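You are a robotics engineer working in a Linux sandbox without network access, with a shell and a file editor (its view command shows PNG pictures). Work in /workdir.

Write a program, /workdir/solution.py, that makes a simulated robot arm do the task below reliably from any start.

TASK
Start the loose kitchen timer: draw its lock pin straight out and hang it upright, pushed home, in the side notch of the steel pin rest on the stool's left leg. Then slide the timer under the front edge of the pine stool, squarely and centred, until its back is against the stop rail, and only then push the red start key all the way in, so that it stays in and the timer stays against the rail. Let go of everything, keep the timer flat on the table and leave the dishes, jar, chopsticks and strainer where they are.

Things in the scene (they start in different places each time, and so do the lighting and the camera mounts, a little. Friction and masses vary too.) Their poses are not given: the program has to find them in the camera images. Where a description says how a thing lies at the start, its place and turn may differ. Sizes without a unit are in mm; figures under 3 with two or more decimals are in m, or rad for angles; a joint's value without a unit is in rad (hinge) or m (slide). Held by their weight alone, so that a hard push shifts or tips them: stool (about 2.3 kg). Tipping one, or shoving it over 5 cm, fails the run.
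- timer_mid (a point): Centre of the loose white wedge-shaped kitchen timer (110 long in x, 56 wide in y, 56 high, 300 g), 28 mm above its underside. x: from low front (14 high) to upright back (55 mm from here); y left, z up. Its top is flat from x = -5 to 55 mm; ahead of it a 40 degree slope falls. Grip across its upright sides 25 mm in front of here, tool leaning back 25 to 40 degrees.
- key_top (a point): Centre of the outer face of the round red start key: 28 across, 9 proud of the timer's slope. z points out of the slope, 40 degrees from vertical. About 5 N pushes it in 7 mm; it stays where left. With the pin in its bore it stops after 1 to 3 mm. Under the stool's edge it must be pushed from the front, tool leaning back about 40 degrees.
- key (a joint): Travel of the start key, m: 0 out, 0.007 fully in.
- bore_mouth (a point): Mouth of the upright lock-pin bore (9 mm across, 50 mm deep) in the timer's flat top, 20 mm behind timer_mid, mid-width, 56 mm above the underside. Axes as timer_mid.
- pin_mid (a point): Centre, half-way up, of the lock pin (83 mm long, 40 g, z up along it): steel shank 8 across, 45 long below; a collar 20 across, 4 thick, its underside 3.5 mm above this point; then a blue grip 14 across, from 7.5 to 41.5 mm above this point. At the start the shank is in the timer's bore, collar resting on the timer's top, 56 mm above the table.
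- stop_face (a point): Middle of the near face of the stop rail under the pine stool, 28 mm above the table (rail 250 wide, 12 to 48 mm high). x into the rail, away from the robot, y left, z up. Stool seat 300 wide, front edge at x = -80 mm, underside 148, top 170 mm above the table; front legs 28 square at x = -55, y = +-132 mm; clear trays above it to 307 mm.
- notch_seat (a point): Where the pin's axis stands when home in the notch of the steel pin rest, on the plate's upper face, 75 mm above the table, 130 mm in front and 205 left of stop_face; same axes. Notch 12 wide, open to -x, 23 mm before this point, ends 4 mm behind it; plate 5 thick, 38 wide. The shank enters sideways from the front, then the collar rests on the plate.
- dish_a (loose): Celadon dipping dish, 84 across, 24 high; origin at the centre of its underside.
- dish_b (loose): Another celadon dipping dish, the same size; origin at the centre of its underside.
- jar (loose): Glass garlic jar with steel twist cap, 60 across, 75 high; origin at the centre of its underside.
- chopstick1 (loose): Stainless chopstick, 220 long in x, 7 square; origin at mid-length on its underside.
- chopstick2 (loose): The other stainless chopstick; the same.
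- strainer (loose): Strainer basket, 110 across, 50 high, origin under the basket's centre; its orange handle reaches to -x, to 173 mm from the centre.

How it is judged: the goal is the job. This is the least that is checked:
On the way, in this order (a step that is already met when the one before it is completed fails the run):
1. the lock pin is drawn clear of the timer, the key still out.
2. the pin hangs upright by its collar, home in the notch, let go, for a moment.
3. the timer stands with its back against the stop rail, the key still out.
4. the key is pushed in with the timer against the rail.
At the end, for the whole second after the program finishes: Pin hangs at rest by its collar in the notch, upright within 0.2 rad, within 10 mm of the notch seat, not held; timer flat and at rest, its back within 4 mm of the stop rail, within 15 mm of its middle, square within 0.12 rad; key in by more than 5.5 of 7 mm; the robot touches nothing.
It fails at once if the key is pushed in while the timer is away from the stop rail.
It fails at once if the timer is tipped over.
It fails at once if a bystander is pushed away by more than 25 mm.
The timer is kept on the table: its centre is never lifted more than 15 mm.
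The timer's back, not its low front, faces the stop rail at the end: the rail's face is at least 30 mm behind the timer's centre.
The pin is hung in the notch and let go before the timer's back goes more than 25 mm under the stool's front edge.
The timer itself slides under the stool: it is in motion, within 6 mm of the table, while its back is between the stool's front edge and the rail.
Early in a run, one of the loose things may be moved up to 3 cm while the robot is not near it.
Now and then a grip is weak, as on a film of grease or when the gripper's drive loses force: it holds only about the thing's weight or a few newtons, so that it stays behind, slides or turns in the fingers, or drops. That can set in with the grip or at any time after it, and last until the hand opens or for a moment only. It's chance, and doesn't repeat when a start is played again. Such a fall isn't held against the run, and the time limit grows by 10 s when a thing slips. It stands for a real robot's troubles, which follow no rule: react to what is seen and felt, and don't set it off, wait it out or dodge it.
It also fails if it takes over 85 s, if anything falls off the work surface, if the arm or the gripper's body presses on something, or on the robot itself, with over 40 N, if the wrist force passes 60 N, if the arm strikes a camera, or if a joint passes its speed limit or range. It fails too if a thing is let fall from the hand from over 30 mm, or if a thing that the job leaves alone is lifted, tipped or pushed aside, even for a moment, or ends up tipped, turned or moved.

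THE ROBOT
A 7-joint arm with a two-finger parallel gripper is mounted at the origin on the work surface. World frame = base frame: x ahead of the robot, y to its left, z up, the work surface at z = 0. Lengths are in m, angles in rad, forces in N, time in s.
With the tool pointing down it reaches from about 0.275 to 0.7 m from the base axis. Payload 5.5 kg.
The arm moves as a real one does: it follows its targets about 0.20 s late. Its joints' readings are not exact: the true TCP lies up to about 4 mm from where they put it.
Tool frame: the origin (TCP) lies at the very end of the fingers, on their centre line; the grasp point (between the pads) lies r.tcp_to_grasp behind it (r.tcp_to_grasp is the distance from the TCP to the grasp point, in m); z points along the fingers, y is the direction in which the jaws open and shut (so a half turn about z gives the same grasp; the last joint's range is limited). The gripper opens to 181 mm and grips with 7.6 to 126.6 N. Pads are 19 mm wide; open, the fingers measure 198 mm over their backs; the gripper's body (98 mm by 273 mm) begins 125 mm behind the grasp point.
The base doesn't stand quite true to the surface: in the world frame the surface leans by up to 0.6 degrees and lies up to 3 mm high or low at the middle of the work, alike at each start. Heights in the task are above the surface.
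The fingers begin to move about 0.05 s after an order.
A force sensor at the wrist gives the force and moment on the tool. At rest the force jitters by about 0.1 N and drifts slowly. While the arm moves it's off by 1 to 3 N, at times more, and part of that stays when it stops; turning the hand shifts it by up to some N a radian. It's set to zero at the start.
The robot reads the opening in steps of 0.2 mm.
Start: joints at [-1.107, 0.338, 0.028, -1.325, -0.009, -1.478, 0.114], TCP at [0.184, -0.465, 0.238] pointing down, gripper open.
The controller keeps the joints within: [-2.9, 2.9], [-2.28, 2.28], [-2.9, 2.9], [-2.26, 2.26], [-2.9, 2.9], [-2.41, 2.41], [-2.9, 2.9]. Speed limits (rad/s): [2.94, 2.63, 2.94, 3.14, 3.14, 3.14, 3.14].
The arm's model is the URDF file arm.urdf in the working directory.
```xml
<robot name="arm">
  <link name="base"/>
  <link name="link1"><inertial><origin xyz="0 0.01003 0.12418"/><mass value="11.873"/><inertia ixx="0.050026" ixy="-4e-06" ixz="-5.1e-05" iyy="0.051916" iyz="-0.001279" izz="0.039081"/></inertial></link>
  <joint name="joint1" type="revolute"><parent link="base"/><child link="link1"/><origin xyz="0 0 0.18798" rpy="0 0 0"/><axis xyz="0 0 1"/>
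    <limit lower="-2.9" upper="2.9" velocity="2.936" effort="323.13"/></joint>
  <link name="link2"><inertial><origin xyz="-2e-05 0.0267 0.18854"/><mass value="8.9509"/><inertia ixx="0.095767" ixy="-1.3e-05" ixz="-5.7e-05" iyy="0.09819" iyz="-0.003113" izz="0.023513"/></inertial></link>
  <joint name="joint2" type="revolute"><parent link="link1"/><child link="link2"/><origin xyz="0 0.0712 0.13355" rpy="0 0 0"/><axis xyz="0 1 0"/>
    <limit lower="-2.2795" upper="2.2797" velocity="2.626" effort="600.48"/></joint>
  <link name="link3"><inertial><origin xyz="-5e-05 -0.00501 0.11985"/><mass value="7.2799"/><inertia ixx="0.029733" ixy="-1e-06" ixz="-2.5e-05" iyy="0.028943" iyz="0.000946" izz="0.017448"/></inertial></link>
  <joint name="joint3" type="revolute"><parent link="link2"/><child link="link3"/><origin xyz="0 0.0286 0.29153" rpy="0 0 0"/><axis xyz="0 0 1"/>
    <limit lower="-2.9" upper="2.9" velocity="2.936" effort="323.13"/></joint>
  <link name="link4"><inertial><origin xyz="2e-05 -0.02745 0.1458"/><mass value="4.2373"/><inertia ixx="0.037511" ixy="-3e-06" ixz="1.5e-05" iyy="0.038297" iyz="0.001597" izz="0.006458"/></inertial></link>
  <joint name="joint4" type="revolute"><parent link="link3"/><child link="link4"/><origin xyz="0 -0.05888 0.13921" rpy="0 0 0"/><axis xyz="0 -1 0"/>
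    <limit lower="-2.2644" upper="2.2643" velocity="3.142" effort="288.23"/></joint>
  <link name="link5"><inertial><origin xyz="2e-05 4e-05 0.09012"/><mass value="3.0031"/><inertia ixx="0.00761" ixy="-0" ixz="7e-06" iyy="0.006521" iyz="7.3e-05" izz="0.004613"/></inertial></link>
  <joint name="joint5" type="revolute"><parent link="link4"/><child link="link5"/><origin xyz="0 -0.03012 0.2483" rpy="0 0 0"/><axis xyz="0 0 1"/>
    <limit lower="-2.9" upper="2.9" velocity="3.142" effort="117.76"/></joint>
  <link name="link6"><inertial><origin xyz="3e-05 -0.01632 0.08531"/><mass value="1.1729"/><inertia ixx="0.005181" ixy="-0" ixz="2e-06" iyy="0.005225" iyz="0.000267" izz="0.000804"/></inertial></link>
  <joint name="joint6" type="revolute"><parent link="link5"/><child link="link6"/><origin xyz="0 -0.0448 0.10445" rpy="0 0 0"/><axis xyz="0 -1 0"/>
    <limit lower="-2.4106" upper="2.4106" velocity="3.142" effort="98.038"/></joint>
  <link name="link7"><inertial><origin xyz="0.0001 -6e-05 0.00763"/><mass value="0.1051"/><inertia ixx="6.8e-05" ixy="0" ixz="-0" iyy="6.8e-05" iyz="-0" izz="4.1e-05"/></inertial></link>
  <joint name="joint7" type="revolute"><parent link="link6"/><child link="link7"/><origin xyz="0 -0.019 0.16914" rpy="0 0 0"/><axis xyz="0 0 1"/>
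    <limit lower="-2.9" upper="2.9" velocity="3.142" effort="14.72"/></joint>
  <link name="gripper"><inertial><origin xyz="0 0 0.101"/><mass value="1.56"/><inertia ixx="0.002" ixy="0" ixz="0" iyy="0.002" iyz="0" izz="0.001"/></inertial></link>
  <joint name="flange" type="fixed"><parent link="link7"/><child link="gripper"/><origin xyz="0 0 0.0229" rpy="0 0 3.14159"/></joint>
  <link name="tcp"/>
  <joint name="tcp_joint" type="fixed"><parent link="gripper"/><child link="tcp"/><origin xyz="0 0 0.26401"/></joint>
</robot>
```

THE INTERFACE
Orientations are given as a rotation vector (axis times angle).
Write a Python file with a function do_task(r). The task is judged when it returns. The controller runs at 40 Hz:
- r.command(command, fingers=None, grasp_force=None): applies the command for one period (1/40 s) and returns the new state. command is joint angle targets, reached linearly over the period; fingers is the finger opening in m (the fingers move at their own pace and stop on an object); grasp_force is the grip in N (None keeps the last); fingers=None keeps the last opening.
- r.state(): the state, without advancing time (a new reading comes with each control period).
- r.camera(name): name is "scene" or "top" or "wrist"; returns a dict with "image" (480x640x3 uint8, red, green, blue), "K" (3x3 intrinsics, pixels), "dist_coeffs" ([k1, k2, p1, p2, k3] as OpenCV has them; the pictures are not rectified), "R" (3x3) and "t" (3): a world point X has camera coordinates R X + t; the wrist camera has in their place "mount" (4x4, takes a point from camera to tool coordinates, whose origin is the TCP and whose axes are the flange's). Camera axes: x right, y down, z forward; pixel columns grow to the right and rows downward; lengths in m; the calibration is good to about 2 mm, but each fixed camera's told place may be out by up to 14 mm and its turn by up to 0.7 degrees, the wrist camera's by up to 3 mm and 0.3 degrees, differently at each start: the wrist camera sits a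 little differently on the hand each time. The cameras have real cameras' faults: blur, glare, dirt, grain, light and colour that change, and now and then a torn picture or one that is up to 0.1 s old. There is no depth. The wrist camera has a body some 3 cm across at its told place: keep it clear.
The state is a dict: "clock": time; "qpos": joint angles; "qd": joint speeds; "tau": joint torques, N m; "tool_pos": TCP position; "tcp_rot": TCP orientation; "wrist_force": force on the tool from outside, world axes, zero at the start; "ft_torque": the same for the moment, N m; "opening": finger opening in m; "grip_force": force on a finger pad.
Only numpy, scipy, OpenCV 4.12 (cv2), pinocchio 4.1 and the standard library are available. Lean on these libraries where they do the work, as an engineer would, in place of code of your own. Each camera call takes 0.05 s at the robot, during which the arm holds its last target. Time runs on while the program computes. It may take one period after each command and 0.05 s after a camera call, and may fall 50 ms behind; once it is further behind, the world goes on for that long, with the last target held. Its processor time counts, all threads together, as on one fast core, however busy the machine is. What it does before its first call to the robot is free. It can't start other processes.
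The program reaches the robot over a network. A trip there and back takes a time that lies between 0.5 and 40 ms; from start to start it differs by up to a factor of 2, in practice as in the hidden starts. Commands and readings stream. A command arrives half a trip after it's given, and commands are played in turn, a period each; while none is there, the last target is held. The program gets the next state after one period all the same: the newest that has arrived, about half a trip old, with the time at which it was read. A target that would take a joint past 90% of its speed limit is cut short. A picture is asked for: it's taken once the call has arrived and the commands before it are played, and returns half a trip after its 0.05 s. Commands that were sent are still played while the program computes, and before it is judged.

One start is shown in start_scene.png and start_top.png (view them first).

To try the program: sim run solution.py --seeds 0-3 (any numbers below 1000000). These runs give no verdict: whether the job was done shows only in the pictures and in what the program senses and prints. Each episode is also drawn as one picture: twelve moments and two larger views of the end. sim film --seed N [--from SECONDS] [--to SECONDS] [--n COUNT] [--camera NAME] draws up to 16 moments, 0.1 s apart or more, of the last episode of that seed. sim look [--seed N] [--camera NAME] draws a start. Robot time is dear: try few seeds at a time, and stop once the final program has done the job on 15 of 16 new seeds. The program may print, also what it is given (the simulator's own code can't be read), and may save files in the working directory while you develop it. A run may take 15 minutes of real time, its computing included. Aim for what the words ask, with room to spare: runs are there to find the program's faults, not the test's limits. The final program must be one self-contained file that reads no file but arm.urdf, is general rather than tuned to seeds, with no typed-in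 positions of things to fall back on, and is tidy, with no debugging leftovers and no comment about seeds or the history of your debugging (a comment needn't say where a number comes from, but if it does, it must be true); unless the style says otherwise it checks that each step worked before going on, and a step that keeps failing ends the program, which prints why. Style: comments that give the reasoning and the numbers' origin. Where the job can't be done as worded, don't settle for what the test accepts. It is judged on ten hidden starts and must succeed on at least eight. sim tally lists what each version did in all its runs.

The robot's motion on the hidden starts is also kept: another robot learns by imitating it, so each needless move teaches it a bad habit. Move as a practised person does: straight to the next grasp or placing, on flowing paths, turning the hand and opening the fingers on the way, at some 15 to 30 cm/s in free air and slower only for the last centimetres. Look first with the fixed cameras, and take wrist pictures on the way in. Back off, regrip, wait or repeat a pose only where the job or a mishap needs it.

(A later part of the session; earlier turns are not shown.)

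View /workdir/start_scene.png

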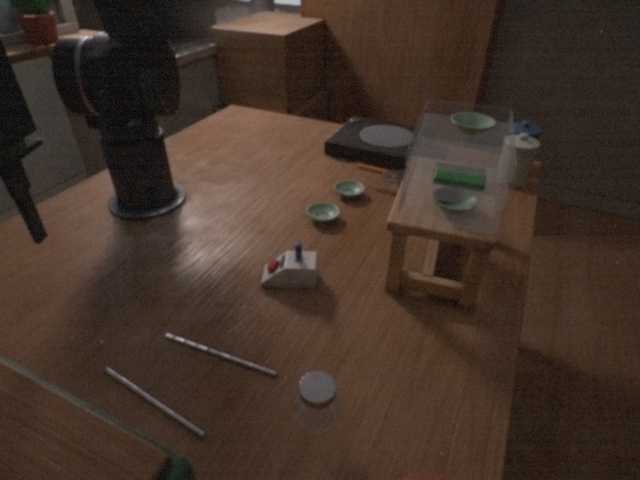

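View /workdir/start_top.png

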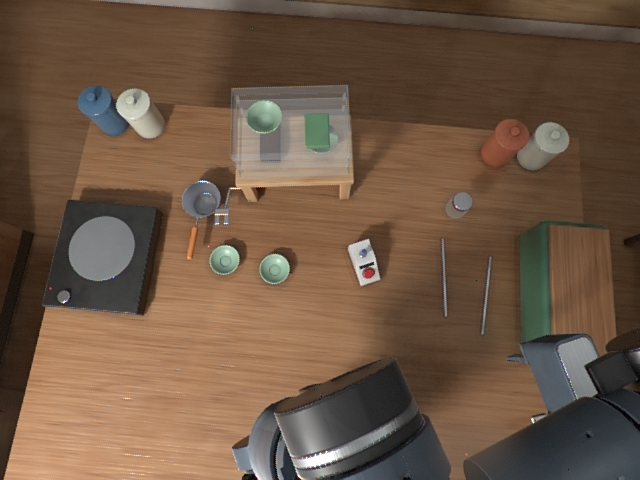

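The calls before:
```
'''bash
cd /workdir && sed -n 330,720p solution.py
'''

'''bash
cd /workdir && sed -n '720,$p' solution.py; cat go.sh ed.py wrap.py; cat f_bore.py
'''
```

```text
        pose, stiffness = np.array(start, float), np.array(sigma) ** -2
        points, normals = self.edges(shape, pose)
        if len(points) < 12:
            return pose, 0.0
        for reach in reaches:
            at = self.pixels(place(pose, points))
            J = np.array([((self.pixels(place(pose + d, points)) - at) * normals).sum(1) / 1e-5
                          for d in np.eye(4) * 1e-5]).T
            offset, clear = self.nearest_edges(at, normals, reach)
            change = np.zeros(4)
            for _ in range(4):
                # Neighbours on one edge err alike, so each point counts as 2 pixels uncertain.
                weighted = J.T * clear / 4 / (1 + ((offset - J @ change) / (0.35 * reach)) ** 2) ** 2
                change = np.linalg.solve(weighted @ J + np.diag(stiffness),
                                         weighted @ offset + (start - pose) * stiffness)
            pose += change
        return pose, float(np.mean(clear * (abs(offset - J @ change) < 1.2)))

    def locate(self, shape, guess, reach, turns=(0.0,), height=3 * MM):
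        """Search within reach of a guess, then fit, letting the height differ by about `height`."""
        start = self.search(shape, guess, (reach, reach), min(4 * MM, reach / 4), turns)[0]
        return self.fit(shape, start, (10 * MM, 10 * MM, height, 0.05))

    def ground(self, pixel, z):
        """The point at height z that a pixel shows."""
        ray = self.R.T @ np.linalg.solve(self.K, np.r_[pixel, 1.0])
        return self.eye + ray * (z - self.eye[2]) / ray[2]

    def blueness(self):
        """Per pixel, the log of blue over red and green: the pin's grip has 0.4 more than steel."""
        red, green, blue = cv2.split(cv2.blur(self.image.astype(np.float32), (7, 7)))
        return np.log((blue + 10) / (red + green + 20))

    def shows_pin(self, top, beside):
        """Whether the point `top` is clearly bluer than the white or steel at `beside`."""
        at = self.pixels(np.array([top, beside])).round().astype(int)
        if (at < 0).any() or (at >= (640, self.rows)).any():
            return False
        blue = self.blueness()[at[:, 1], at[:, 0]]
        return blue[0] - blue[1] > 0.2

    def bluest(self, count):
        """Centres of the picture's bluest patches, as long as they are bluer than bare steel."""
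        blue = self.blueness()[:self.rows]
        table = np.median(blue[::5, ::5])
        for _ in range(count):
            _, peak, _, at = cv2.minMaxLoc(blue)
            if peak < table + 0.5:
                return
            labels = cv2.connectedComponents((blue > peak - 0.25 * (peak - table)).astype(np.uint8))[1]
            patch = labels == labels[at[1], at[0]]
            yield np.argwhere(patch).mean(0)[::-1]
            blue[cv2.dilate(patch.astype(np.uint8), np.ones((25, 25))) > 0] = table


# ---------------------------------------------------------------------------------------------
# Moving

# Joint 3 is held here, the elbow swung aside. With the tool leaning back this keeps the elbow
# off its limit near the base and the wrist off its singularity near the stool.
SWING = -1.0
JOINT_RANGE = np.array([2.9, 2.28, 2.9, 2.26, 2.9, 2.41, 2.9]) - 0.02
JOINT_STEP = 1.8 * DT       # 70% of the slowest joint's speed limit
SETTLE = 0.3                # the arm's lag, and a little more


def tool_rotation(yaw, lean):
    """Jaws level, camera side toward yaw, the hand leaning back from there."""
    return pin.rpy.rpyToMatrix(0.0, -float(lean), float(yaw)) @ np.diag([1.0, -1.0, -1.0])


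class Stroke:
    """A displacement along a path of hand poses: cosine ramps of speed round a steady middle."""

    RAMP = 0.5      # s, at most

    def __init__(self, path, speed, least):
        self.path = path - path[0]
        steps = np.diff(path, axis=0)
        # Time at full pace: the TCP at `speed`, or the hand turning at 1 rad/s.
        pace = np.maximum(np.linalg.norm(steps[:, :3], axis=1) / speed, abs(steps[:, 3:]).max(1)) + 1e-9
        self.shares = np.r_[0, np.cumsum(pace)] / pace.sum()
        self.span = max(least, pace.sum() + min(self.RAMP, pace.sum()))
        self.ramp = min(self.RAMP, self.span / 2)
        self.end = None

    def at(self, time):
        def ramped(t):
            """Distance after t of a speed that rises to 1 and stays there."""
            u = min(max(t, 0.0), self.ramp)
            return (u - self.ramp / np.pi * np.sin(np.pi * u / self.ramp)) / 2 + max(t - self.ramp, 0.0)

        t, steady = time - self.end + self.span, self.span - self.ramp
        share = (ramped(t) - ramped(t - steady)) / steady
        return np.array([np.interp(share, self.shares, column) for column in self.path.T])


class Arm:
    """Streams the hand pose (x, y, z, yaw, lean, joint 3) as a sum of overlapping strokes.

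    Overlap rounds the corners and lets a correction join a move that is under way.
    """

    def __init__(self, r):
        self.model = pin.buildModelFromUrdf("arm.urdf")
        self.data = self.model.createData()
        self.tcp = self.model.getFrameId("tcp")
        self.r, self.state = r, r.state()
        self.history = deque([self.state], maxlen=40)
        self.q = np.array(self.state["qpos"])
        R = Rotation.from_rotvec(self.state["tcp_rot"]).as_matrix()
        self.origin = np.r_[self.position, np.arctan2(R[1, 0], R[0, 0]), np.arcsin(R[2, 0]), self.q[2]]
        self.strokes, self.time = [], 0.0
        self.fingers, self.grip = None, None

    def forward(self, q):
        pin.framesForwardKinematics(self.model, self.data, q)
        return self.data.oMf[self.tcp].copy()

    def solve(self, pose, q):
        """Joint angles near q for a hand pose, or None if there are none within the joints' range."""
        goal = pin.SE3(tool_rotation(pose[3], pose[4]), pose[:3])
        q, free = q.copy(), [0, 1, 3, 4, 5, 6]
        q[2] = pose[5]
        for _ in range(15):
            error = pin.log6(self.forward(q).actInv(goal)).vector
            if abs(error).max() < 1e-6:
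                return q if (abs(q) < JOINT_RANGE).all() else None
            J = pin.computeFrameJacobian(self.model, self.data, q, self.tcp, pin.LOCAL)[:, free]
            q[free] += np.linalg.solve(J.T @ J + 1e-6 * np.eye(6), J.T @ error).clip(-0.3, 0.3)
        return None

    def reaches(self, *poses):
        """Whether straight moves from the present target through these hand poses stay in reach."""
        q, poses = self.q, (self.target, *poses)
        for a, b in zip(poses, poses[1:]):
            for pose in np.linspace(a, b, 2 + int(abs((b - a) * (5, 5, 5, 1, 1, 1)).max() / 0.15))[1:]:
                q = self.solve(pose, q)
                if q is None or (abs(q) > JOINT_RANGE - 0.02).any():
                    return False
        return True

    @property
    def position(self):
        return np.array(self.state["tool_pos"])

    @property
    def opening(self):
        return self.state["opening"]

    @property
    def velocity(self):
        before = self.history[max(-3, -len(self.history))]
        return (self.position - before["tool_pos"]) / max(DT, self.state["clock"] - before["clock"])

    def force(self, periods=2):
        return np.mean([s["wrist_force"] for s in list(self.history)[-periods:]], 0)

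    @property
    def goal(self):
        return self.origin + sum(s.path[-1] for s in self.strokes)

    @property
    def target(self):
        return self.origin + sum(s.at(self.time) for s in self.strokes)

    @property
    def left(self):
        """Time until the last stroke has been sent."""
        return max((s.end for s in self.strokes), default=self.time) - self.time

    def follow(self, path, speed=0.28, blend=0.0, least=0.35):
        """Add a stroke that starts `blend` before the others end, or at once if that is past."""
        stroke = Stroke(np.array(path), speed, least)
        stroke.end = self.time + max(0.0, self.left - blend) + stroke.span
        self.strokes.append(stroke)

    def move(self, position, yaw=None, lean=None, **timing):
        goal = self.goal
        angles = goal[3] if yaw is None else yaw, goal[4] if lean is None else lean, SWING
        self.follow([goal, np.r_[position, angles]], **timing)

    def correct(self, shift, turn=0.0):
        """Shift everything that is planned, starting now."""
        self.follow([np.zeros(6), np.r_[shift, turn, 0, 0]], speed=0.12, blend=np.inf, least=0.3)

    def step(self, pace=1.0):
        """One control period along the strokes, slowed if a joint would go too fast."""
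        start = self.time
        for _ in range(4):
            self.time = start + DT * pace
            q = self.solve(self.target, self.q)
            if q is None:
                raise Failure(f"the hand pose {self.target.round(3)} is out of reach")
            haste = abs(q - self.q).max() / JOINT_STEP
            if haste <= 1:
                break
            pace *= 0.95 / haste
        else:
            raise Failure(f"the arm cannot follow its path at {self.target.round(3)}")
        self.q, self.state = q, self.r.command(q, self.fingers, self.grip)
        self.history.append(self.state)
        self.origin = self.origin + sum(s.path[-1] for s in self.strokes if s.end <= self.time)
        self.strokes = [s for s in self.strokes if s.end > self.time]

    def run(self, left=0.0, until=lambda: False):
        """Play on to `left` before the strokes' end (negative: after it); True if `until` came first."""
        end = self.time + self.left - left
        while self.time < end - 1e-9:
            self.step()
            if until():
                return True
        return False

    def wait(self, until, limit):
        """Play on for up to `limit`; True once `until` holds."""
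        return until() or self.run(self.left - limit, until)

    def brake(self):
        """Come to rest smoothly along the path, and forget the rest of it."""
        if self.strokes:
            for pace in np.linspace(0.85, 0.1, 6):
                self.step(pace)
        self.origin, self.strokes = self.target, []

    def stay(self):
        """After a slow touch: take the target back to where the lagging arm is."""
        self.origin, self.strokes = np.r_[self.position, self.target[3:]], []

    def shoot(self, name):
        """A picture, and the tool's pose when it was taken, 0.05 s before the reading that follows."""
        shot = self.r.camera(name)
        self.state = self.r.state()
        self.history.append(self.state)
        clocks = [s["clock"] for s in self.history]
        joints = np.array([s["qpos"] for s in self.history]).T
        return shot, self.forward(np.array([np.interp(clocks[-1] - 0.05, clocks, j) for j in joints]))


# ---------------------------------------------------------------------------------------------
# Keeping clear

# In the tool frame: the gripper's body (98 by 273, from 136.5 behind the TCP) with the wrist
# camera, and the fingers with whatever pin they hold.
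BODY = np.array(list(product((-49, 49), np.linspace(-136.5, 136.5, 7), (-136.5, -220)))
                + list(product((62, 97), (-39, -3), (-225, -261)))) * MM
FINGERS = np.array(list(product((-10, 10), (-25, -15, 15, 25), range(0, -60, -14)))
                   + list(product((-15, 15), (-38, 0, 38), range(-60, -125, -15)))) * MM
HAND = np.vstack([BODY, FINGERS, np.array(list(product((-18, 18), (-35, 35), (10,)))) * MM])


def hand_points(poses, points):
    poses = np.atleast_2d(poses)
    turned = Rotation.from_euler("ZY", poses[:, 3:5] * (1, -1)).as_matrix()
    return (poses[:, None, :3] + (points * (1, -1, -1)) @ turned.transpose(0, 2, 1)).reshape(-1, 3)


def clearance(stool, poses, points=BODY):
    """Least gap, over hand poses, between points of the hand and a box round the stool and its trays."""
    p = relative(stool, hand_points(poses, points))
    return np.max([-80 * MM - p[:, 0], abs(p[:, 1]) - 150 * MM, p[:, 2] - 307 * MM], 0).min()


def clear_of(posts, points):
    """Whether points keep 3 mm off upright cylinders (x, y, top, radius)."""
    apart = np.linalg.norm(points[:, None, :2] - posts[:, :2], axis=2) - posts[:, 3]
    return np.maximum(apart, points[:, 2:] - posts[:, 2]).min() > 3 * MM


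def curve(corners):
    """Points of a smooth path from the first corner to the last, rounding those between."""
    knots = np.r_[0, 0, np.linspace(0, 1, len(corners) - 1), 1, 1]
    return BSpline(knots, np.array(corners), 2)(np.linspace(0, 1, 40))


def slide_path(start, end, discs, cost):
    """Timer poses (x, y, yaw) in the stool's frame, from start to `end` on the stool's centre line.

    Of a family of splines that finish with a straight, square run, take the shortest that keeps
    off the discs (x, y, radius) and adds no `cost`.
    """
    def gaps(path):
        c, s = np.cos(path[:, 2:]), np.sin(path[:, 2:])
        dx, dy = discs[:, 0] - path[:, :1], discs[:, 1] - path[:, 1:2]
        along, across = c * dx + s * dy, c * dy - s * dx
        half_width = np.where(along < 10 * MM, 38 * MM, 28 * MM)    # the fingers widen its front
        return np.hypot((abs(along) - 55 * MM).clip(0), (abs(across) - half_width).clip(0)) - discs[:, 2]

    finish = np.array([end, 0, 0])
    if abs(start[1]) < 6 * MM and abs(start[2]) < 0.06:
        return np.linspace(start, finish, 40)
    wanted = np.minimum(18 * MM, gaps(start[None])[0])
    options = []
    # With its centre at -135 mm the timer's back is at the seat's edge: best be square by then.
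    for square_from, ahead, share in product((-135, -115, -95), (-60, -35, -15, 10, 40, 70), (0.0, 0.35, 0.7)):
        via = start * (1, 1 - share, 0.7 * (1 - share)) + (ahead * MM, 0, 0)
        corners = [start, via, ((square_from - 12) * MM, 0, 0), ((square_from + 12) * MM, 0, 0), finish]
        path = curve(corners)
        steps = np.diff(path[:, :2], axis=0)
        bends = np.diff(np.unwrap(np.arctan2(steps[:, 1], steps[:, 0])))
        options.append((np.linalg.norm(steps, axis=1).sum() + 0.01 * abs(bends).sum()
                        + 0.8 * (square_from + 135) * MM + 10 * (wanted - gaps(path)).max().clip(0), path))
    options.sort(key=lambda option: option[0])
    return min(options[:12], key=lambda option: option[0] + cost(option[1]))[1]


# ---------------------------------------------------------------------------------------------
# The job

TIMER_LEAN = 28             # degrees; keeps the gripper's body 15 mm off the seat with the timer at the rail
PIN_GRASP = 23 * MM         # above the collar's underside: the leaning pads clear the collar by 4 mm
TIMER_GRASP = np.array([-25, 0, 23]) * MM   # the sides are 39 high here; the pads end 8 above the table
PIN_FORCE, TIMER_FORCE = 12.0, 10.0         # ample, yet a hard stop slips the grip before it does harm
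TIMER_OPENING = 74 * MM                     # 9 mm spare a side, as a dish may stand close by


class Job:
    def __init__(self, r):
        self.arm, self.pad = Arm(r), r.tcp_to_grasp
        self.mount = None
        self.timer = self.stool = None
        self.pin_yaw = None     # the hand's yaw while it works with the pin
        self.overview = None    # the first picture from above
        self.dishes = []        # [pose, how far off it may be]

    # Looking ---------------------------------------------------------------------------------

    def fixed_view(self, name):
        shot = self.arm.shoot(name)[0]
        return View(shot, pin.SE3(shot["R"], shot["t"]))

    def wrist_view(self):
        shot, tool = self.arm.shoot("wrist")
        view = View(shot, (tool * self.mount).inverse(), tool, self.arm.opening)
        view.stool = self.stool.copy()
        return view

    def survey(self):
        """Find timer, stool and dishes from above; the side camera helps out where glare hides one."""
        wanted = [("timer", TIMER_WITH_PIN, (0.52, -0.05), (0.15, 0.3), np.arange(-5, 6) * 0.14, 0.4),
                  ("stool", STOOL, (0.72, 0.0), (0.12, 0.2), np.arange(-6, 7) * 0.04, 0.2)]
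        best = {name: (None, 0.0) for name, *_ in wanted}
        for camera in ("top", "scene", "top", "scene"):
            view = self.fixed_view(camera)
            for name, shape, middle, reach, turns, enough in wanted:
                if best[name][1] < enough:
                    start = view.search(shape, np.r_[middle, 0, 0], reach, 7 * MM, turns)[0]
                    found = view.fit(shape, start, (20 * MM, 20 * MM, MM, 0.2), (3, 2, 2))
                    best[name] = max(best[name], found, key=lambda f: f[1])
            if len(self.dishes) < 2 and camera == "top":
                self.overview = view
                self.find_dishes(view)
            if all(best[name][1] >= enough for name, *_, enough in wanted):
                break
        for name, *_, enough in wanted:
            if best[name][1] < 0.6 * enough:
                raise Failure(f"the fixed cameras do not show the {name}")
        self.timer, self.stool = best["timer"][0], best["stool"][0]
        self.pin_yaw = self.stool[3]
        print("survey", best, self.dishes)

    def find_dishes(self, view):
        poses = view.search(DISH, np.array([0.47, 0.1, 0, 0]), (0.15, 0.3), 5 * MM)
        self.dishes = []
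        for _ in range(2):
            pose, share = view.fit(DISH, poses[0], (10 * MM, 10 * MM, MM, 0.01), (2, 2))
            if share > 0.4:
                self.dishes.append([pose, 20 * MM])
            poses = poses[np.linalg.norm(poses[:, :2] - pose[:2], axis=1) > 70 * MM]

    def update_dishes(self, view):
        """The top camera may be 25 mm out, and a dish may have been moved by 30 mm since."""
        for dish in self.dishes:
            pose, share = view.locate(DISH, np.r_[dish[0][:2], self.timer[2], 0], 50 * MM, height=MM)
            if share > 0.4 and len(view.edges(DISH, pose)[0]) >= 16:
                dish[:] = pose, 0.0
        print("dishes", self.dishes)

    def update_stool(self, view, reach):
        """Refit the stool if enough of it shows; its height is taken from the timer's."""
        pose, share = view.locate(STOOL, np.r_[self.stool[:2], self.timer[2], self.stool[3]], reach, height=0.3 * MM)
        print("stool", (pose - self.stool) * 1e3, round(share, 2), len(view.edges(STOOL, pose)[0]))
        if share > 0.17 and len(view.edges(STOOL, pose)[0]) > 60:
            self.stool = pose

    def calibrate(self):
        """Correct the wrist camera's told place by where it sees the open fingers."""
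        shape = fingers_shape(self.arm.opening)
        for _ in range(TRIES):
            shot = self.arm.shoot("wrist")[0]
            told = pin.SE3(shot["mount"])
```

```text
            told = pin.SE3(shot["mount"])
            view = View(shot, told.inverse())
            start = view.search(shape, np.zeros(4), (6 * MM, 6 * MM), MM)[0]
            offset, share = view.fit(shape, start, (3 * MM, 3 * MM, 3 * MM, 0.005))
            if share > 0.45:
                self.mount = pin.SE3(rot_z(offset[3]), offset[:3]).actInv(told)
                print("mount", offset, share)
                return
        raise Failure("the wrist camera does not show the fingers")

    def sight(self, name, shape, guess, reach, turns=(0.0,), enough=0.3):
        """A thing's pose from the wrist camera, and the view; a bad picture is taken again.

        A picture that is late while the hand comes down gives itself away: the table seems lower.
        """
        for attempt in range(TRIES):
            view = self.wrist_view()
            sinking = self.arm.velocity[2] < -0.02
            pose, share = view.locate(shape, guess, reach * (1 + 0.3 * attempt), turns)
            print(f"{self.arm.state['clock']:.2f} {name}", (pose * 1e3).round(1), ((pose - guess) * 1e3).round(1), round(share, 2), (self.arm.velocity * 1e3).round())
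            late = attempt == 0 and sinking and reach < 30 * MM and pose[2] < guess[2] - 2 * MM
            if share >= enough * (1 - 0.1 * attempt) and not late:
                return pose, view
            self.arm.run(self.arm.left - 0.1)
        raise Mishap(f"the wrist camera does not show the {name} where it should be")

    def straighten(self, yaw):
        """Go on until the hand no longer drifts sideways: then a late picture misleads only lengthwise."""
        self.arm.wait(lambda: abs(self.arm.velocity @ rot_z(yaw)[:, 1]) < 0.015, 0.6)

    # The hand --------------------------------------------------------------------------------

    def tcp_for(self, grasp_point, yaw, lean):
        return grasp_point + self.pad * tool_rotation(yaw, lean)[:, 2]

    def least_lean(self, degrees, gap, hand):
        """The least lean, from `degrees` up to 40, at which hand(lean) keeps `gap` from the stool."""
        leans = np.radians(np.arange(degrees, 41))
        return next((a for a in leans if clearance(self.stool, hand(a)) > gap), leans[-1])

    def travel(self, position, yaw=None, lean=None, blend=0.3):
        """A move through free air: straight, or bowed back from the stool as little as is needed."""
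        start = self.arm.goal
        end = np.r_[position, start[3] if yaw is None else yaw, start[4] if lean is None else lean, SWING]
        back = np.r_[-rot_z(self.stool[3])[:, 0], 0, 0, 0]
        wanted = min(25 * MM, clearance(self.stool, [start, end], HAND) - 2 * MM)
        for bow, share in product((0, 40 * MM, 80 * MM, 120 * MM), (0.5, 0.85, 0.15, 0.0, -0.1)):
            path = curve([start, start + share * (end - start) + bow * back, end])
            if clearance(self.stool, path, HAND) >= wanted:
                break
        print("travel", bow, share, clearance(self.stool, path, HAND))
        self.arm.follow(path, blend=blend)

    def close_on(self, name, width, force):
        arm = self.arm
        arm.fingers, arm.grip = 0.0, force
        arm.wait(lambda: arm.state["grip_force"] > 0.6 * force or arm.opening < width - 5 * MM, 0.6)
        print(f"{arm.state['clock']:.2f} closed", arm.opening, arm.state["grip_force"], arm.force())
        if abs(arm.opening - width) > 3 * MM:
            raise Mishap(f"the fingers did not close on the {name}")
        if arm.state["grip_force"] < 0.6 * force:
            raise Mishap(f"the grip on the {name} is weak")

    def open_to(self, opening, clear):
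        """Open, and wait only until the fingers are `clear` apart."""
        self.arm.fingers = opening
        self.arm.wait(lambda: self.arm.opening > clear, 0.8)

    def touch(self, direction, distance, speed, felt):
        """Creep on, on top of what is planned, until `felt`; False if the distance runs out first."""
        arm = self.arm
        for _ in range(round(distance / speed / DT)):
            arm.origin[:3] += direction * speed * DT
            arm.step()
            if felt():
                return True
        return arm.run(-SETTLE, felt)

    def stand_off(self, point):
        """After a mishap: rise clear, and come to rest with a point of the table in full view."""
        arm, yaw = self.arm, self.stool[3]
        arm.move(np.r_[arm.goal[:2], max(arm.goal[2], self.timer[2] + 125 * MM)], speed=0.15)
        x, y, _ = relative(self.stool, point)
        above = place(self.stool, (min(x - 45 * MM, -150 * MM), y, 140 * MM))
        above[0] = max(above[0], 0.34)      # nearer than this the arm runs out of reach
        # Near the stool more lean lets the camera see under the seat; near the base there is none to give.
        lean = np.interp(x, (-250 * MM, -110 * MM), (0, np.radians(TIMER_LEAN)))
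        self.travel(above, yaw, lean)
        arm.run(-0.2)

    # The pin ---------------------------------------------------------------------------------

    def pin_gone(self):
        return self.arm.opening < 5 * MM

    def draw_pin(self):
        """Grip the round pin with the hand already square to the stool, and pull straight up."""
        arm, yaw = self.arm, self.pin_yaw
        # Little lean suits the arm near its base; near the stool it takes more to clear the seat,
        # with room for the top camera's error and for the timer having been moved.
        lean = self.least_lean(15, 45 * MM, lambda a: np.r_[place(self.timer, BORE), yaw, a])
        back = -tool_rotation(yaw, lean / 2)[:, 2]      # near the camera's line of sight to the pin

        def grasp():
            return self.tcp_for(place(self.timer, BORE + PIN_GRASP * UP), yaw, lean)

        arm.fingers = 50 * MM
        if np.linalg.norm(grasp() - arm.goal[:3]) > 0.15:
            aim = grasp()
            self.travel(aim + 115 * MM * back, yaw, lean)
            arm.run(0.42)
            self.timer, view = self.sight("timer", TIMER_WITH_PIN, self.timer, 64 * MM, (-0.1, 0.0, 0.1))
            arm.correct(grasp() - aim)
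            # The top camera is out by about as much for the stool, which shows here if it is near.
            self.stool[:3] += grasp() - aim
            self.update_stool(view, 36 * MM)
        arm.move(grasp() + 30 * MM * back, yaw, lean, speed=0.11, blend=np.inf)
        arm.run(0.4)
        self.straighten(yaw)
        self.timer, _ = self.sight("timer", TIMER_WITH_PIN, self.timer, 28 * MM)
        arm.correct(grasp() + 30 * MM * back - arm.goal[:3])
        late = arm.left > 0.45      # a large correction has to end above the pin
        arm.move(grasp(), speed=0.07, blend=0.2 if late else np.inf)
        arm.run(0.35)
        arm.fingers = 28 * MM
        base = arm.force(6)
        if arm.run(-0.1, lambda: np.linalg.norm(arm.force() - base) > 8):
            raise Mishap("a finger bumped into the pin")
        # The joints stick when they reverse, each for a different time, which bends a brisk start
        # sideways by 4 mm. A 3 mm nudge frees them while the fingers close; then comes the pull.
        arm.move(arm.goal[:3] + 3 * MM * UP, least=0.15)
        arm.move(arm.goal[:3] + 3 * MM * UP, least=0.7)
        self.close_on("pin", 14 * MM, PIN_FORCE)
        # 45 mm of shank, and the 28 that the pin can slide in the fingers without falling out.
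        arm.move(arm.goal[:3] + 72 * MM * UP, speed=0.11, blend=0.4)
        if arm.run(0.35, lambda: self.pin_gone() or np.linalg.norm(arm.force() - base) > 12):
            if not self.pin_gone():     # jammed: put it back down before letting go
                arm.brake()
                arm.move(grasp(), speed=0.05)
                arm.run(-SETTLE)
            raise Mishap("the pin did not come out of its bore")
        return grasp() - place(self.timer, BORE), lean, 0.0

    def hang_pin(self, offset, lean, droop):
        """Carry the pin to the notch, glide in sideways until it is home, and let go.

        With the hand at `lean` the pin is upright and the TCP is `offset` from the collar's
        underside; `droop` allows for the pin sitting lower than that in the fingers.
        """
        arm, yaw = self.arm, self.pin_yaw

        def at(x, z):
            """TCP for the collar x behind and z above the notch's seat."""
            return place(self.stool, NOTCH + (x, 0, z + droop)) + offset

        def find_stool(reach, turns=(0.0,)):
            """Look, and shift what is planned to suit."""
            aim = at(0, 0)
            try:
                self.stool, view = self.sight("stool", STOOL, self.stool, reach, turns, 0.18)
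            except Mishap as mishap:    # no way to start afresh with the pin in the hand
                raise Failure(mishap) from None
            plate, share = view.fit(PLATE, self.stool, (2 * MM, 2 * MM, 0.1 * MM, 1e-4), (3, 2, 2))
            if share > 0.3:
                self.stool = plate
            arm.correct(at(0, 0) - aim)

        def check(stopped):
            if self.pin_gone():
                raise Mishap("the pin slipped out of the fingers")
            return stopped

        def felt():
            return self.pin_gone() or np.linalg.norm(arm.force() - base) > limit

        # The glide begins well out, unless a strongly leaning hand cannot reach there.
        self.stool[2] = self.timer[2]
        out = next((x for x in (-105 * MM, -85 * MM) if arm.reaches(np.r_[at(x, 45 * MM), yaw, lean, SWING])), -65 * MM)
        self.travel(at(out, 1.5 * MM - 0.37 * out), yaw, lean, blend=0.35)
        check(arm.run(0.42, self.pin_gone))
        find_stool(48 * MM, (-0.02, 0.0, 0.02))
        for _ in range(TRIES):
            # A glide of 1 in 2.7 reverses no joint, so the hand keeps its line. It ends with the
            # collar 1.5 mm over the plate, about the error of the height that the camera gives.
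            glide = np.array([1, 0, -0.37]) / np.hypot(1, 0.37)
            arm.move(at(-45 * MM, 18 * MM), speed=0.075, blend=0.45)
            check(arm.run(0.35, self.pin_gone))
            self.straighten(self.stool[3])
            find_stool(28 * MM)
            arm.move(at(-8 * MM, 4.5 * MM), speed=0.045, blend=np.inf)
            ahead = rot_z(self.stool[3])[:, 0]
            base, limit = arm.force(8), 3.5     # the stool itself gives way at about 5 N
            if not check(arm.run(0.25, felt)):
                base, limit = arm.force(8), 2.2
                check(self.touch(rot_z(self.stool[3]) @ glide, 14 * MM, 0.012, felt))
            push, short = arm.force() - base, at(0, 0) - arm.position
            print(f"{arm.state['clock']:.2f} home", -short @ rot_z(self.stool[3]) * 1e3, push)
            landed = push[2] > max(-push @ ahead, 1.5)
            if short @ ahead < 7 * MM and not landed:
                break
            print("The pin touched the rest before it was home; going in again, higher.")
            arm.brake()
            droop += max(2 * MM - short[2], 2 * MM) if landed else 10 * MM
            arm.move(at(-60 * MM, 24 * MM), speed=0.08)
        else:
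            raise Failure("the pin does not go home in the notch")
        arm.stay()
        if droop:       # the collar's height is in doubt: set it down by feel
            base = arm.force(4)
            self.touch(-UP, droop + 2 * MM, 0.008, lambda: (arm.force() - base)[2] > 3)
            arm.stay()
        self.open_to(40 * MM, 22 * MM)
        arm.move(arm.goal[:3] + rot_z(self.stool[3]) @ (-32 * MM, 0, 28 * MM), speed=0.15)
        arm.run(0.25)
        if not any(self.pin_is_home(self.wrist_view()) for _ in range(2)):
            raise Mishap("the pin is not hanging in the notch")

    def pin_is_home(self, view):
        return view.shows_pin(*place(self.stool, NOTCH + np.array([(0, 0, PIN_TOP), (15 * MM, -14 * MM, 0)])))

    def store_pin(self):
        take = self.draw_pin
        for _ in range(TRIES):
            try:
                return self.hang_pin(*take())
            except Mishap as mishap:
                print(f"Looking for the pin: {mishap}.")
                take = self.find_pin()
                if take is None:
                    return None
        raise Failure("the pin could not be hung up")

    # A lost pin ------------------------------------------------------------------------------

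    def find_pin(self):
        """Look round for the pin. Returns the way to take it from there, or None if it hangs at home."""
        arm = self.arm
        lost = arm.position
        arm.brake()
        self.open_to(60 * MM, 30 * MM)
        ahead, left = rot_z(self.stool[3])[:, :2].T
        for spot in (lost, self.timer[:3], lost - 0.1 * ahead, lost + 0.15 * left):
            self.stand_off(spot)
            found = self.spot_pin(self.wrist_view())
            if found != "nowhere":
                return found
        raise Failure("the pin has fallen out of sight")

    def spot_pin(self, view):
        timer, share = view.locate(TIMER, self.timer, 40 * MM, (-0.1, 0.0, 0.1))
        if share > 0.4 and len(view.edges(TIMER, timer)[0]) > 50:
            self.timer = timer
        self.update_stool(view, 40 * MM)
        self.update_dishes(view)
        if view.shows_pin(*place(self.timer, BORE + np.array([(0, 0, 30 * MM), (0, -18 * MM, 0)]))):
            return self.draw_pin
        if self.pin_is_home(view):
            return None
        for pixel in view.bluest(4):
            x, y, _ = relative(self.stool, view.ground(pixel, self.stool[2] + NOTCH[2] + 28 * MM)) - NOTCH
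            if -25 * MM < x < 5 * MM and abs(y) < 7 * MM:
                collar = place(self.stool, NOTCH + (x, 0, 0))
                if view.shows_pin(collar + 28 * MM * UP, place(self.stool, NOTCH + (15 * MM, -14 * MM, 0))):
                    return lambda: self.take_from_plate(collar)
            middle = view.ground(pixel, self.timer[2] + 13 * MM)
            starts = [np.r_[middle - rot_z(yaw) @ on_fallen_pin(21) * MM, yaw] for yaw in np.arange(-20, 20) * np.pi / 20]
            fits = [view.fit(FALLEN_PIN, start, (3 * MM, 3 * MM, 0.3 * MM, 0.1), (4, 2)) for start in starts]
            fallen, share = max(fits, key=lambda fit: fit[1] * len(view.edges(FALLEN_PIN, fit[0])[0]))
            print("fallen", pixel, fallen, share)
            if share > 0.3 and len(view.edges(FALLEN_PIN, fallen)[0]) > 35:
                return lambda: self.take_from_table(fallen)
        return "nowhere"

    def pinch(self, hand, lift, width=14 * MM):
        """Come down on the pin at a hand pose, close and lift."""
        arm = self.arm
        arm.fingers = width + 16 * MM
        self.travel(hand[:3] + 70 * MM * UP, *hand[3:5])
        arm.move(hand[:3] + 8 * MM * UP, speed=0.1, blend=0.3)
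        arm.move(hand[:3], speed=0.02, blend=0.2)
        arm.run(0.5)
        base = arm.force(6)
        if arm.run(-SETTLE, lambda: np.linalg.norm(arm.force() - base) > 5):
            if arm.position[2] > hand[2] + 5 * MM:
                raise Mishap("a finger bumped into something by the pin")
< truncated lines 286-334 >
...GERS) * (0, width / 2 - 7 * MM, 0)])
            return clearance(self.stool, poses, points) > 8 * MM and clear_of(posts, hand_points(poses, points))

        def workable(pose):
            hand = slanted(pose)
            return room(hand) and arm.reaches(raised(hand), hand, raised(hand), ready)

        def transfers():
            """Ways to lay the pin somewhere workable, the nearest spots first."""
            # Across the grip; end to end, where the gripper is too wide for that; across the shank.
            ways = ([((20, 0, 5.5), n, 14 * MM) for n in (0, -2, 2)] + [((-4, 0, 3.5), n, 83 * MM) for n in (-1, 1)]
                    + [((-17, 0, 3.5), n, 8 * MM) for n in (0, -2, 2)])
            ways = [(tcp, n, width) for tcp, n, width in ways if room(upright(fallen, tcp, n), width)]
            spots = [np.r_[place(self.stool, (x * MM, y * MM, 0))[:2], fallen[2], self.stool[3] + side * yaw]
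                     for x, y, side, yaw in product(range(-160, -321, -40), range(-240, 161, 40), (1, -1), (1.57, 2.0, 2.4))]
            for spot in sorted(spots, key=lambda s: np.linalg.norm((s - fallen) * (1, 1, 0, 0.1))) if ways else ():
                lying = place(spot, np.linspace((-55, 0, 0), (50, 0, 0), 6) * MM)
                if clear_of(posts + (0, 0, 0, 10 * MM), lying) and workable(spot):
                    for tcp, n, width in ways:
                        pick, put = upright(fallen, tcp, n), upright(spot, tcp, n)
                        if room(put, width) and arm.reaches(raised(pick), pick, raised(pick), raised(put), put):
                            yield spot, pick, put, width

        if not workable(fallen):
            transfer = next(transfers(), None)
            if transfer is None:
                raise Failure("the pin has fallen where the hand cannot get at it")
            spot, pick, put, width = transfer
            self.pinch(pick, 90 * MM, width)
            self.travel(raised(put)[:3], put[3], blend=0.25)
            arm.move(put[:3] + 2 * MM * UP, speed=0.1, blend=0.2)
            if arm.run(-SETTLE, self.pin_gone):
                raise Mishap("the pin slipped out of the fingers")
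            self.open_to(width + 16 * MM, width + 12 * MM)
            arm.move(raised(put)[:3], speed=0.15)
            arm.run(0.25)
            arm.fingers = 100 * MM      # out of the camera's way
            arm.run(-SETTLE)
            fallen, _ = self.sight("pin", FALLEN_PIN, spot, 20 * MM, np.arange(-3, 4) * 0.1)
        hand = slanted(fallen)
        self.pinch(hand, 90 * MM)
        in_tool = (hand[:3] - place(fallen, on_fallen_pin(0) * MM)) @ tool_rotation(hand[3], tipped)
        return tool_rotation(self.pin_yaw, lean) @ in_tool, lean, 3 * MM

    # The timer -------------------------------------------------------------------------------

    def holding(self, timer, lean):
        """Hand pose that grips the timer."""
        return np.r_[self.tcp_for(place(timer, TIMER_GRASP), timer[3], lean), timer[3], lean, SWING]

    def grip_timer(self):
        """Come down in front of the timer and level out, so that the slide carries on the same way."""
        arm = self.arm

        def way_in(lean):
            """Hand poses on the way in; the last of the lean is taken while coming down."""
            grip = self.holding(self.timer, lean)
            above, near, low = (grip + np.r_[rot_z(grip[3]) @ (x * MM, 0, z * MM), 0, 0, 0]
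                                for x, z in ((-25, 85), (-22, 42), (-16, 4)))
            above[4] = max(lean - 0.12, self.least_lean(0, 25 * MM, lambda a: np.r_[above[:4], a]))
            return above, near, low, grip

        # Turned askew near the stool, the wide gripper needs more lean to clear the seat.
        # Very near the base the arm cannot give the full lean, and takes the rest while sliding.
        lean = self.least_lean(TIMER_LEAN, 12 * MM, lambda a: self.holding(self.timer, a))
        while lean > 0.2 and not arm.reaches(*way_in(lean)):
            lean -= 0.05
        above, near, _, _ = way_in(lean)
        arm.fingers = TIMER_OPENING
        self.travel(above[:3], *above[3:5])
        arm.run(0.45)
        self.update_dishes(self.wrist_view())
        arm.move(near[:3], lean=lean, speed=0.1, blend=0.45)
        arm.run(0.25)
        self.timer, _ = self.sight("timer", TIMER, self.timer, 16 * MM)
        arm.follow(curve([arm.goal, *way_in(lean)[2:]]), speed=0.1, blend=np.inf)
        base = arm.force(6)
        if arm.run(-0.25, lambda: np.linalg.norm(arm.force() - base) > 8):
            raise Mishap("a finger bumped into something beside the timer")
        base = arm.force(3)
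        self.close_on("timer", 56 * MM, TIMER_FORCE)
        return base

    def slide_timer(self):
        """Slide the timer round to the stool's centre line, then straight in until the rail is felt."""
        arm, stool = self.arm, self.stool
        base = self.grip_timer()
        hand, width, ahead = arm.goal, arm.opening, rot_z(stool[3])[:, 0]
        offset = relative(self.timer, hand[:3])

        def hand_path(path):
            yaws = stool[3] + path[:, 2]
            centres = place(stool, np.c_[path[:, :2], np.zeros(len(path))])[:, :2]
            xy = centres + offset[0] * np.c_[np.cos(yaws), np.sin(yaws)]
            leans = np.interp(np.linspace(0, 1, len(path)), (0, 0.7), (hand[4], max(hand[4], np.radians(TIMER_LEAN))))
            return np.c_[xy, np.full(len(path), hand[2]), yaws, leans, np.full(len(path), SWING)]

        def held(tcp, yaw):
            """Where the timer is if it has not slipped."""
            return np.r_[(tcp - rot_z(yaw) @ offset)[:2], self.timer[2], yaw]

        def depth():
            return relative(stool, self.timer[:3])[0]

        def slipped_or_caught(press=2.0, sink=5.0):
            force = arm.force() - base
            self.timer = held(arm.position, arm.target[3])
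            # The table is not quite level and the arm is stiff. To keep the timer lightly on it,
            # rise when pressing it down and sink when carrying its weight.
            arm.origin[2] += np.clip(force[2] - press, -sink, 5) * 0.35 * MM * DT
            return abs(arm.opening - width) > 3 * MM or np.hypot(*force[:2]) > 6 + 0.6 * max(force[2], 0)

        def drag(periods):
            """Force against the slide, less the friction of any pressing on the table."""
            force = arm.force(periods) - base
            return -force @ ahead - 0.25 * max(force[2], 0)

        discs = [(-55 * MM, y * MM, 19 * MM) for y in (-132, 132)]      # the front legs
        discs += [(*relative(stool, pose[:3])[:2], 42 * MM + doubt) for pose, doubt in self.dishes]
        start = np.r_[relative(stool, self.timer[:3])[:2], hand[3] - stool[3]]
        path = slide_path(start, max(start[0], HOME - 10 * MM), np.array(discs),
                          lambda p: 10 * max(0.0, 12 * MM - clearance(stool, hand_path(p))))
        print("path", (path[::6] * 1e3).round().tolist())
        arm.follow(hand_path(path), speed=0.15)
        if arm.run(0.6, slipped_or_caught):
            raise Mishap("the timer slipped or caught on something")
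        view = self.wrist_view()
        R = view.tool.rotation
        guess = held(view.tool.translation, np.arctan2(R[1, 0], R[0, 0]))
        seen, share = view.locate(TIMER, guess, 40 * MM, height=MM)
        print("in hand", (seen - guess) * 1e3, share)
        slip = relative(guess, seen[:3])[0] if share > 0.3 else 0.0
        if not -5 * MM < slip < 9 * MM:     # lagging, it would bring the gripper too near the seat
            self.timer = seen
            raise Mishap("the timer slid in the fingers")
        offset[0] -= slip
        arm.correct(-slip * ahead)
        if arm.run(0.25, lambda: slipped_or_caught(0, 0)):
            raise Mishap("the timer slipped or caught on something")
        # The stool itself gives way at about 5 N, so the rail is known by half of that.
        sliding = min(drag(8), 2.0)
        felt = self.touch(ahead, HOME + 4 * MM - path[-1, 0], 0.012,
                          lambda: slipped_or_caught(0, 0) or drag(3) > sliding + 2.5)
        print(f"{arm.state['clock']:.2f} rail", felt, relative(stool, self.timer[:3]) * 1e3, arm.force() - base)
        if not felt or depth() < HOME - 7 * MM:
            raise Mishap("the timer did not reach the rail")
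        arm.stay()
        self.open_to(TIMER_OPENING, 64 * MM)

    # The key ---------------------------------------------------------------------------------

    def off_rail(self):
        """Look how the timer lies: words for what is wrong, or None if it is home."""
        self.timer, view = self.sight("timer", TIMER, self.timer, 12 * MM)
        # Both in one picture and at one height, so that the camera's errors cancel in the gap.
        guess = np.r_[self.stool[:2], self.timer[2], self.stool[3]]
        stool, share = view.fit(RAIL, guess, (10 * MM, 0.1 * MM, 0.1 * MM, 0.02), (9, 4, 2))
        x, y, _ = relative(stool, self.timer[:3])
        gap, turn = HOME - x if share > 0.4 else 0.0, self.timer[3] - stool[3]
        print("gap", round(gap / MM, 1), round(y / MM, 1), round(turn, 3), round(share, 2))
        if gap > 3 * MM or abs(y) > 10 * MM or abs(turn) > 0.07:
            return f"{gap / MM:.0f} mm from the rail, {y / MM:.0f} mm off centre, turned by {turn:.2f}"
        return None

    def face_key(self):
        """Rise to just before the key, fingers still open, and see that the timer is home."""
        self.arm.move(place(self.timer, KEY_TOP + 20 * MM * KEY_AXIS), self.timer[3], SLOPE, speed=0.15)
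        self.arm.run(-0.1)
        fault = self.off_rail()
        if fault:
            raise Mishap(f"the timer is {fault}")

    def park_timer(self):
        for _ in range(TRIES):
            try:
                self.slide_timer()
                return self.face_key()
            except Mishap as mishap:
                print(f"Gripping the timer again: {mishap}.")
                self.arm.brake()
                self.open_to(TIMER_OPENING + 10 * MM, TIMER_OPENING)
                behind = self.timer - np.r_[rot_z(self.timer[3])[:, 0] * 40 * MM, 0]
                self.stand_off(behind[:3])
                self.timer, view = self.sight("timer", TIMER, behind, 100 * MM, np.arange(-4, 5) * 0.1)
                self.update_stool(view, 24 * MM)
        raise Failure("the timer could not be brought to the rail")

    def push_key(self):
        """Push along the key's axis with shut fingers: 5 N for 7 mm, then a hard stop."""
        arm, first = self.arm, None
        arm.fingers = 0.0
        for _ in range(TRIES):
            key, out = place(self.timer, KEY_TOP), rot_z(self.timer[3]) @ KEY_AXIS
            arm.move(key + 6 * MM * out, speed=0.04, least=0.6)
            arm.run(0.25)
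            base = arm.force(6)

            def pushing(force):
                return lambda: (arm.force() - base) @ out > force

            if self.touch(-out, 14 * MM, 0.014, pushing(2.2)) and first is None:
                first = arm.position
            # The stop is so hard that even a creep raises 20 N: meet it as slowly as can be afforded.
            if first is not None:
                arm.move(first - 5.5 * MM * out, least=0.3)
            stopped = self.touch(-out, 5 * MM, 0.003, pushing(9.5))
            # Contact is noticed up to 1 mm late, so 5.8 mm felt is the whole stroke.
            travel = 0.0 if first is None else (first - arm.position) @ out
            print(f"{arm.state['clock']:.2f} key", stopped, travel * 1e3, (key - arm.position) @ out * 1e3, arm.force() - base)
            arm.stay()
            arm.move(key + 50 * MM * out, speed=0.15)
            arm.run(-0.15)
            fault = self.off_rail()
            if fault:
                raise Failure(f"after the push the timer is {fault}")
            if stopped and travel > 5.8 * MM:
                return
            print(f"Pushing again: the key went in by only {travel / MM:.1f} mm.")
        raise Failure("the key does not go all the way in")

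    def run(self):
        self.calibrate()
        self.survey()
        self.store_pin()
        self.park_timer()
        self.push_key()
        print("Done: the pin hangs in its notch, the timer is against the rail and the key is in.")


def do_task(r):
    try:
        Job(r).run()
    except (Failure, Mishap) as failure:
        print("Stopped:", failure)
#!/bin/bash
cat solution.py $2 wrap.py > t.py; sim run t.py --seeds $1 > o.txt 2>&1; cat o.txt
python - <<'P'
import re,os
for b in re.split(r'(?m)^(?=seed \d+:)',open('o.txt').read()):
    m=re.search(r'LOG (\S+)',b)
    if m and os.path.exists(m[1]): os.rename(m[1],'d/run_%s.pkl'%re.match(r'seed (\d+)',b)[1])
P
class Ed:
    def __init__(s,f='solution.py'): s.f=f;s.s=open(f).read()
    def rep(s,a,b):
        assert s.s.count(a)==1,(s.s.count(a),a);s.s=s.s.replace(a,b)
    def between(s,a,b,new):
        i=s.s.index(a);j=s.s.index(b,i);s.s=s.s[:i]+new+s.s[j:]
    def save(s): open(s.f,'w').write(s.s)

# ---- development wrapper
import pickle as _pk
np.set_printoptions(precision=3,suppress=True,linewidth=200)
_real=do_task
_LOG=dict(steps=[],fits=[],views=[])
class _Proxy:
    def __init__(s,r): s.r=r;s.tcp_to_grasp=r.tcp_to_grasp;s.clock=0;s.key=None
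    def state(s): return s.r.state()
    def camera(s,n):
        c=s.r.camera(n)
        if s.key is None and n=='top': s.key='%.5f'%abs(c['t'][1])
        return c
    def command(s,q,f=None,g=None):
        if 'FAULT' in globals(): f,g=FAULT(s.r.state(),f,g)
        st=s.r.command(q,f,g);_LOG['steps'].append((st,q,f));_LOG['clock']=st['clock'];return st
_init=View.__init__
def _i(s,shot,camera,tool=None,opening=None):
    _init(s,shot,camera,tool,opening);s.n=len(_LOG['views']);_LOG['views'].append((_LOG.get('clock',0),shot,camera.homogeneous,None if tool is None else tool.homogeneous,opening))
View.__init__=_i
_fit=View.fit
def _f(s,shape,*a,**k):
    p,q=_fit(s,shape,*a,**k);_LOG['fits'].append((s.n,next((n for n,v in globals().items() if v is shape),None),p.copy(),q));return p,q
View.fit=_f
def do_task(r):
    p=_Proxy(r)
    try: _real(p)
    finally:
        n='d/run_%s.pkl'%p.key;print('LOG',n);_pk.dump(_LOG,open(n,'wb'))

_F={}
def FAULT(s,f,g):
    # pin stays in the bore once; pin lost in the notch once; timer stays behind once
    if 'a' not in _F and .012<s['opening']<.016 and s['grip_force']>5: _F['a']=s['clock']
    if 'a' in _F and _F['a']+.5<s['clock']<_F['a']+1.5 and f==0: return .016,g
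    if 'J' in _F and 'b' not in _F and f==0 and s['opening']<.016:
        p=relative(_F['J'].stool,s['tool_pos'])-NOTCH
        if abs(p[1])<.01 and p[0]>-.012: _F['b']=s['clock']
    if 'b' in _F and s['clock']<_F['b']+.2 and f==0: return .017,g
    if 'c' not in _F and .054<s['opening']<.058 and s['grip_force']>5: _F['c']=s['clock']
    if 'c' in _F and 'd' not in _F and s['clock']>_F['c']+.9:
        if f==0: return .0575,g
        _F['d']=1
    return f,g
_r0=Job.run
def _run(s): _F['J']=s;_r0(s)
Job.run=_run
```

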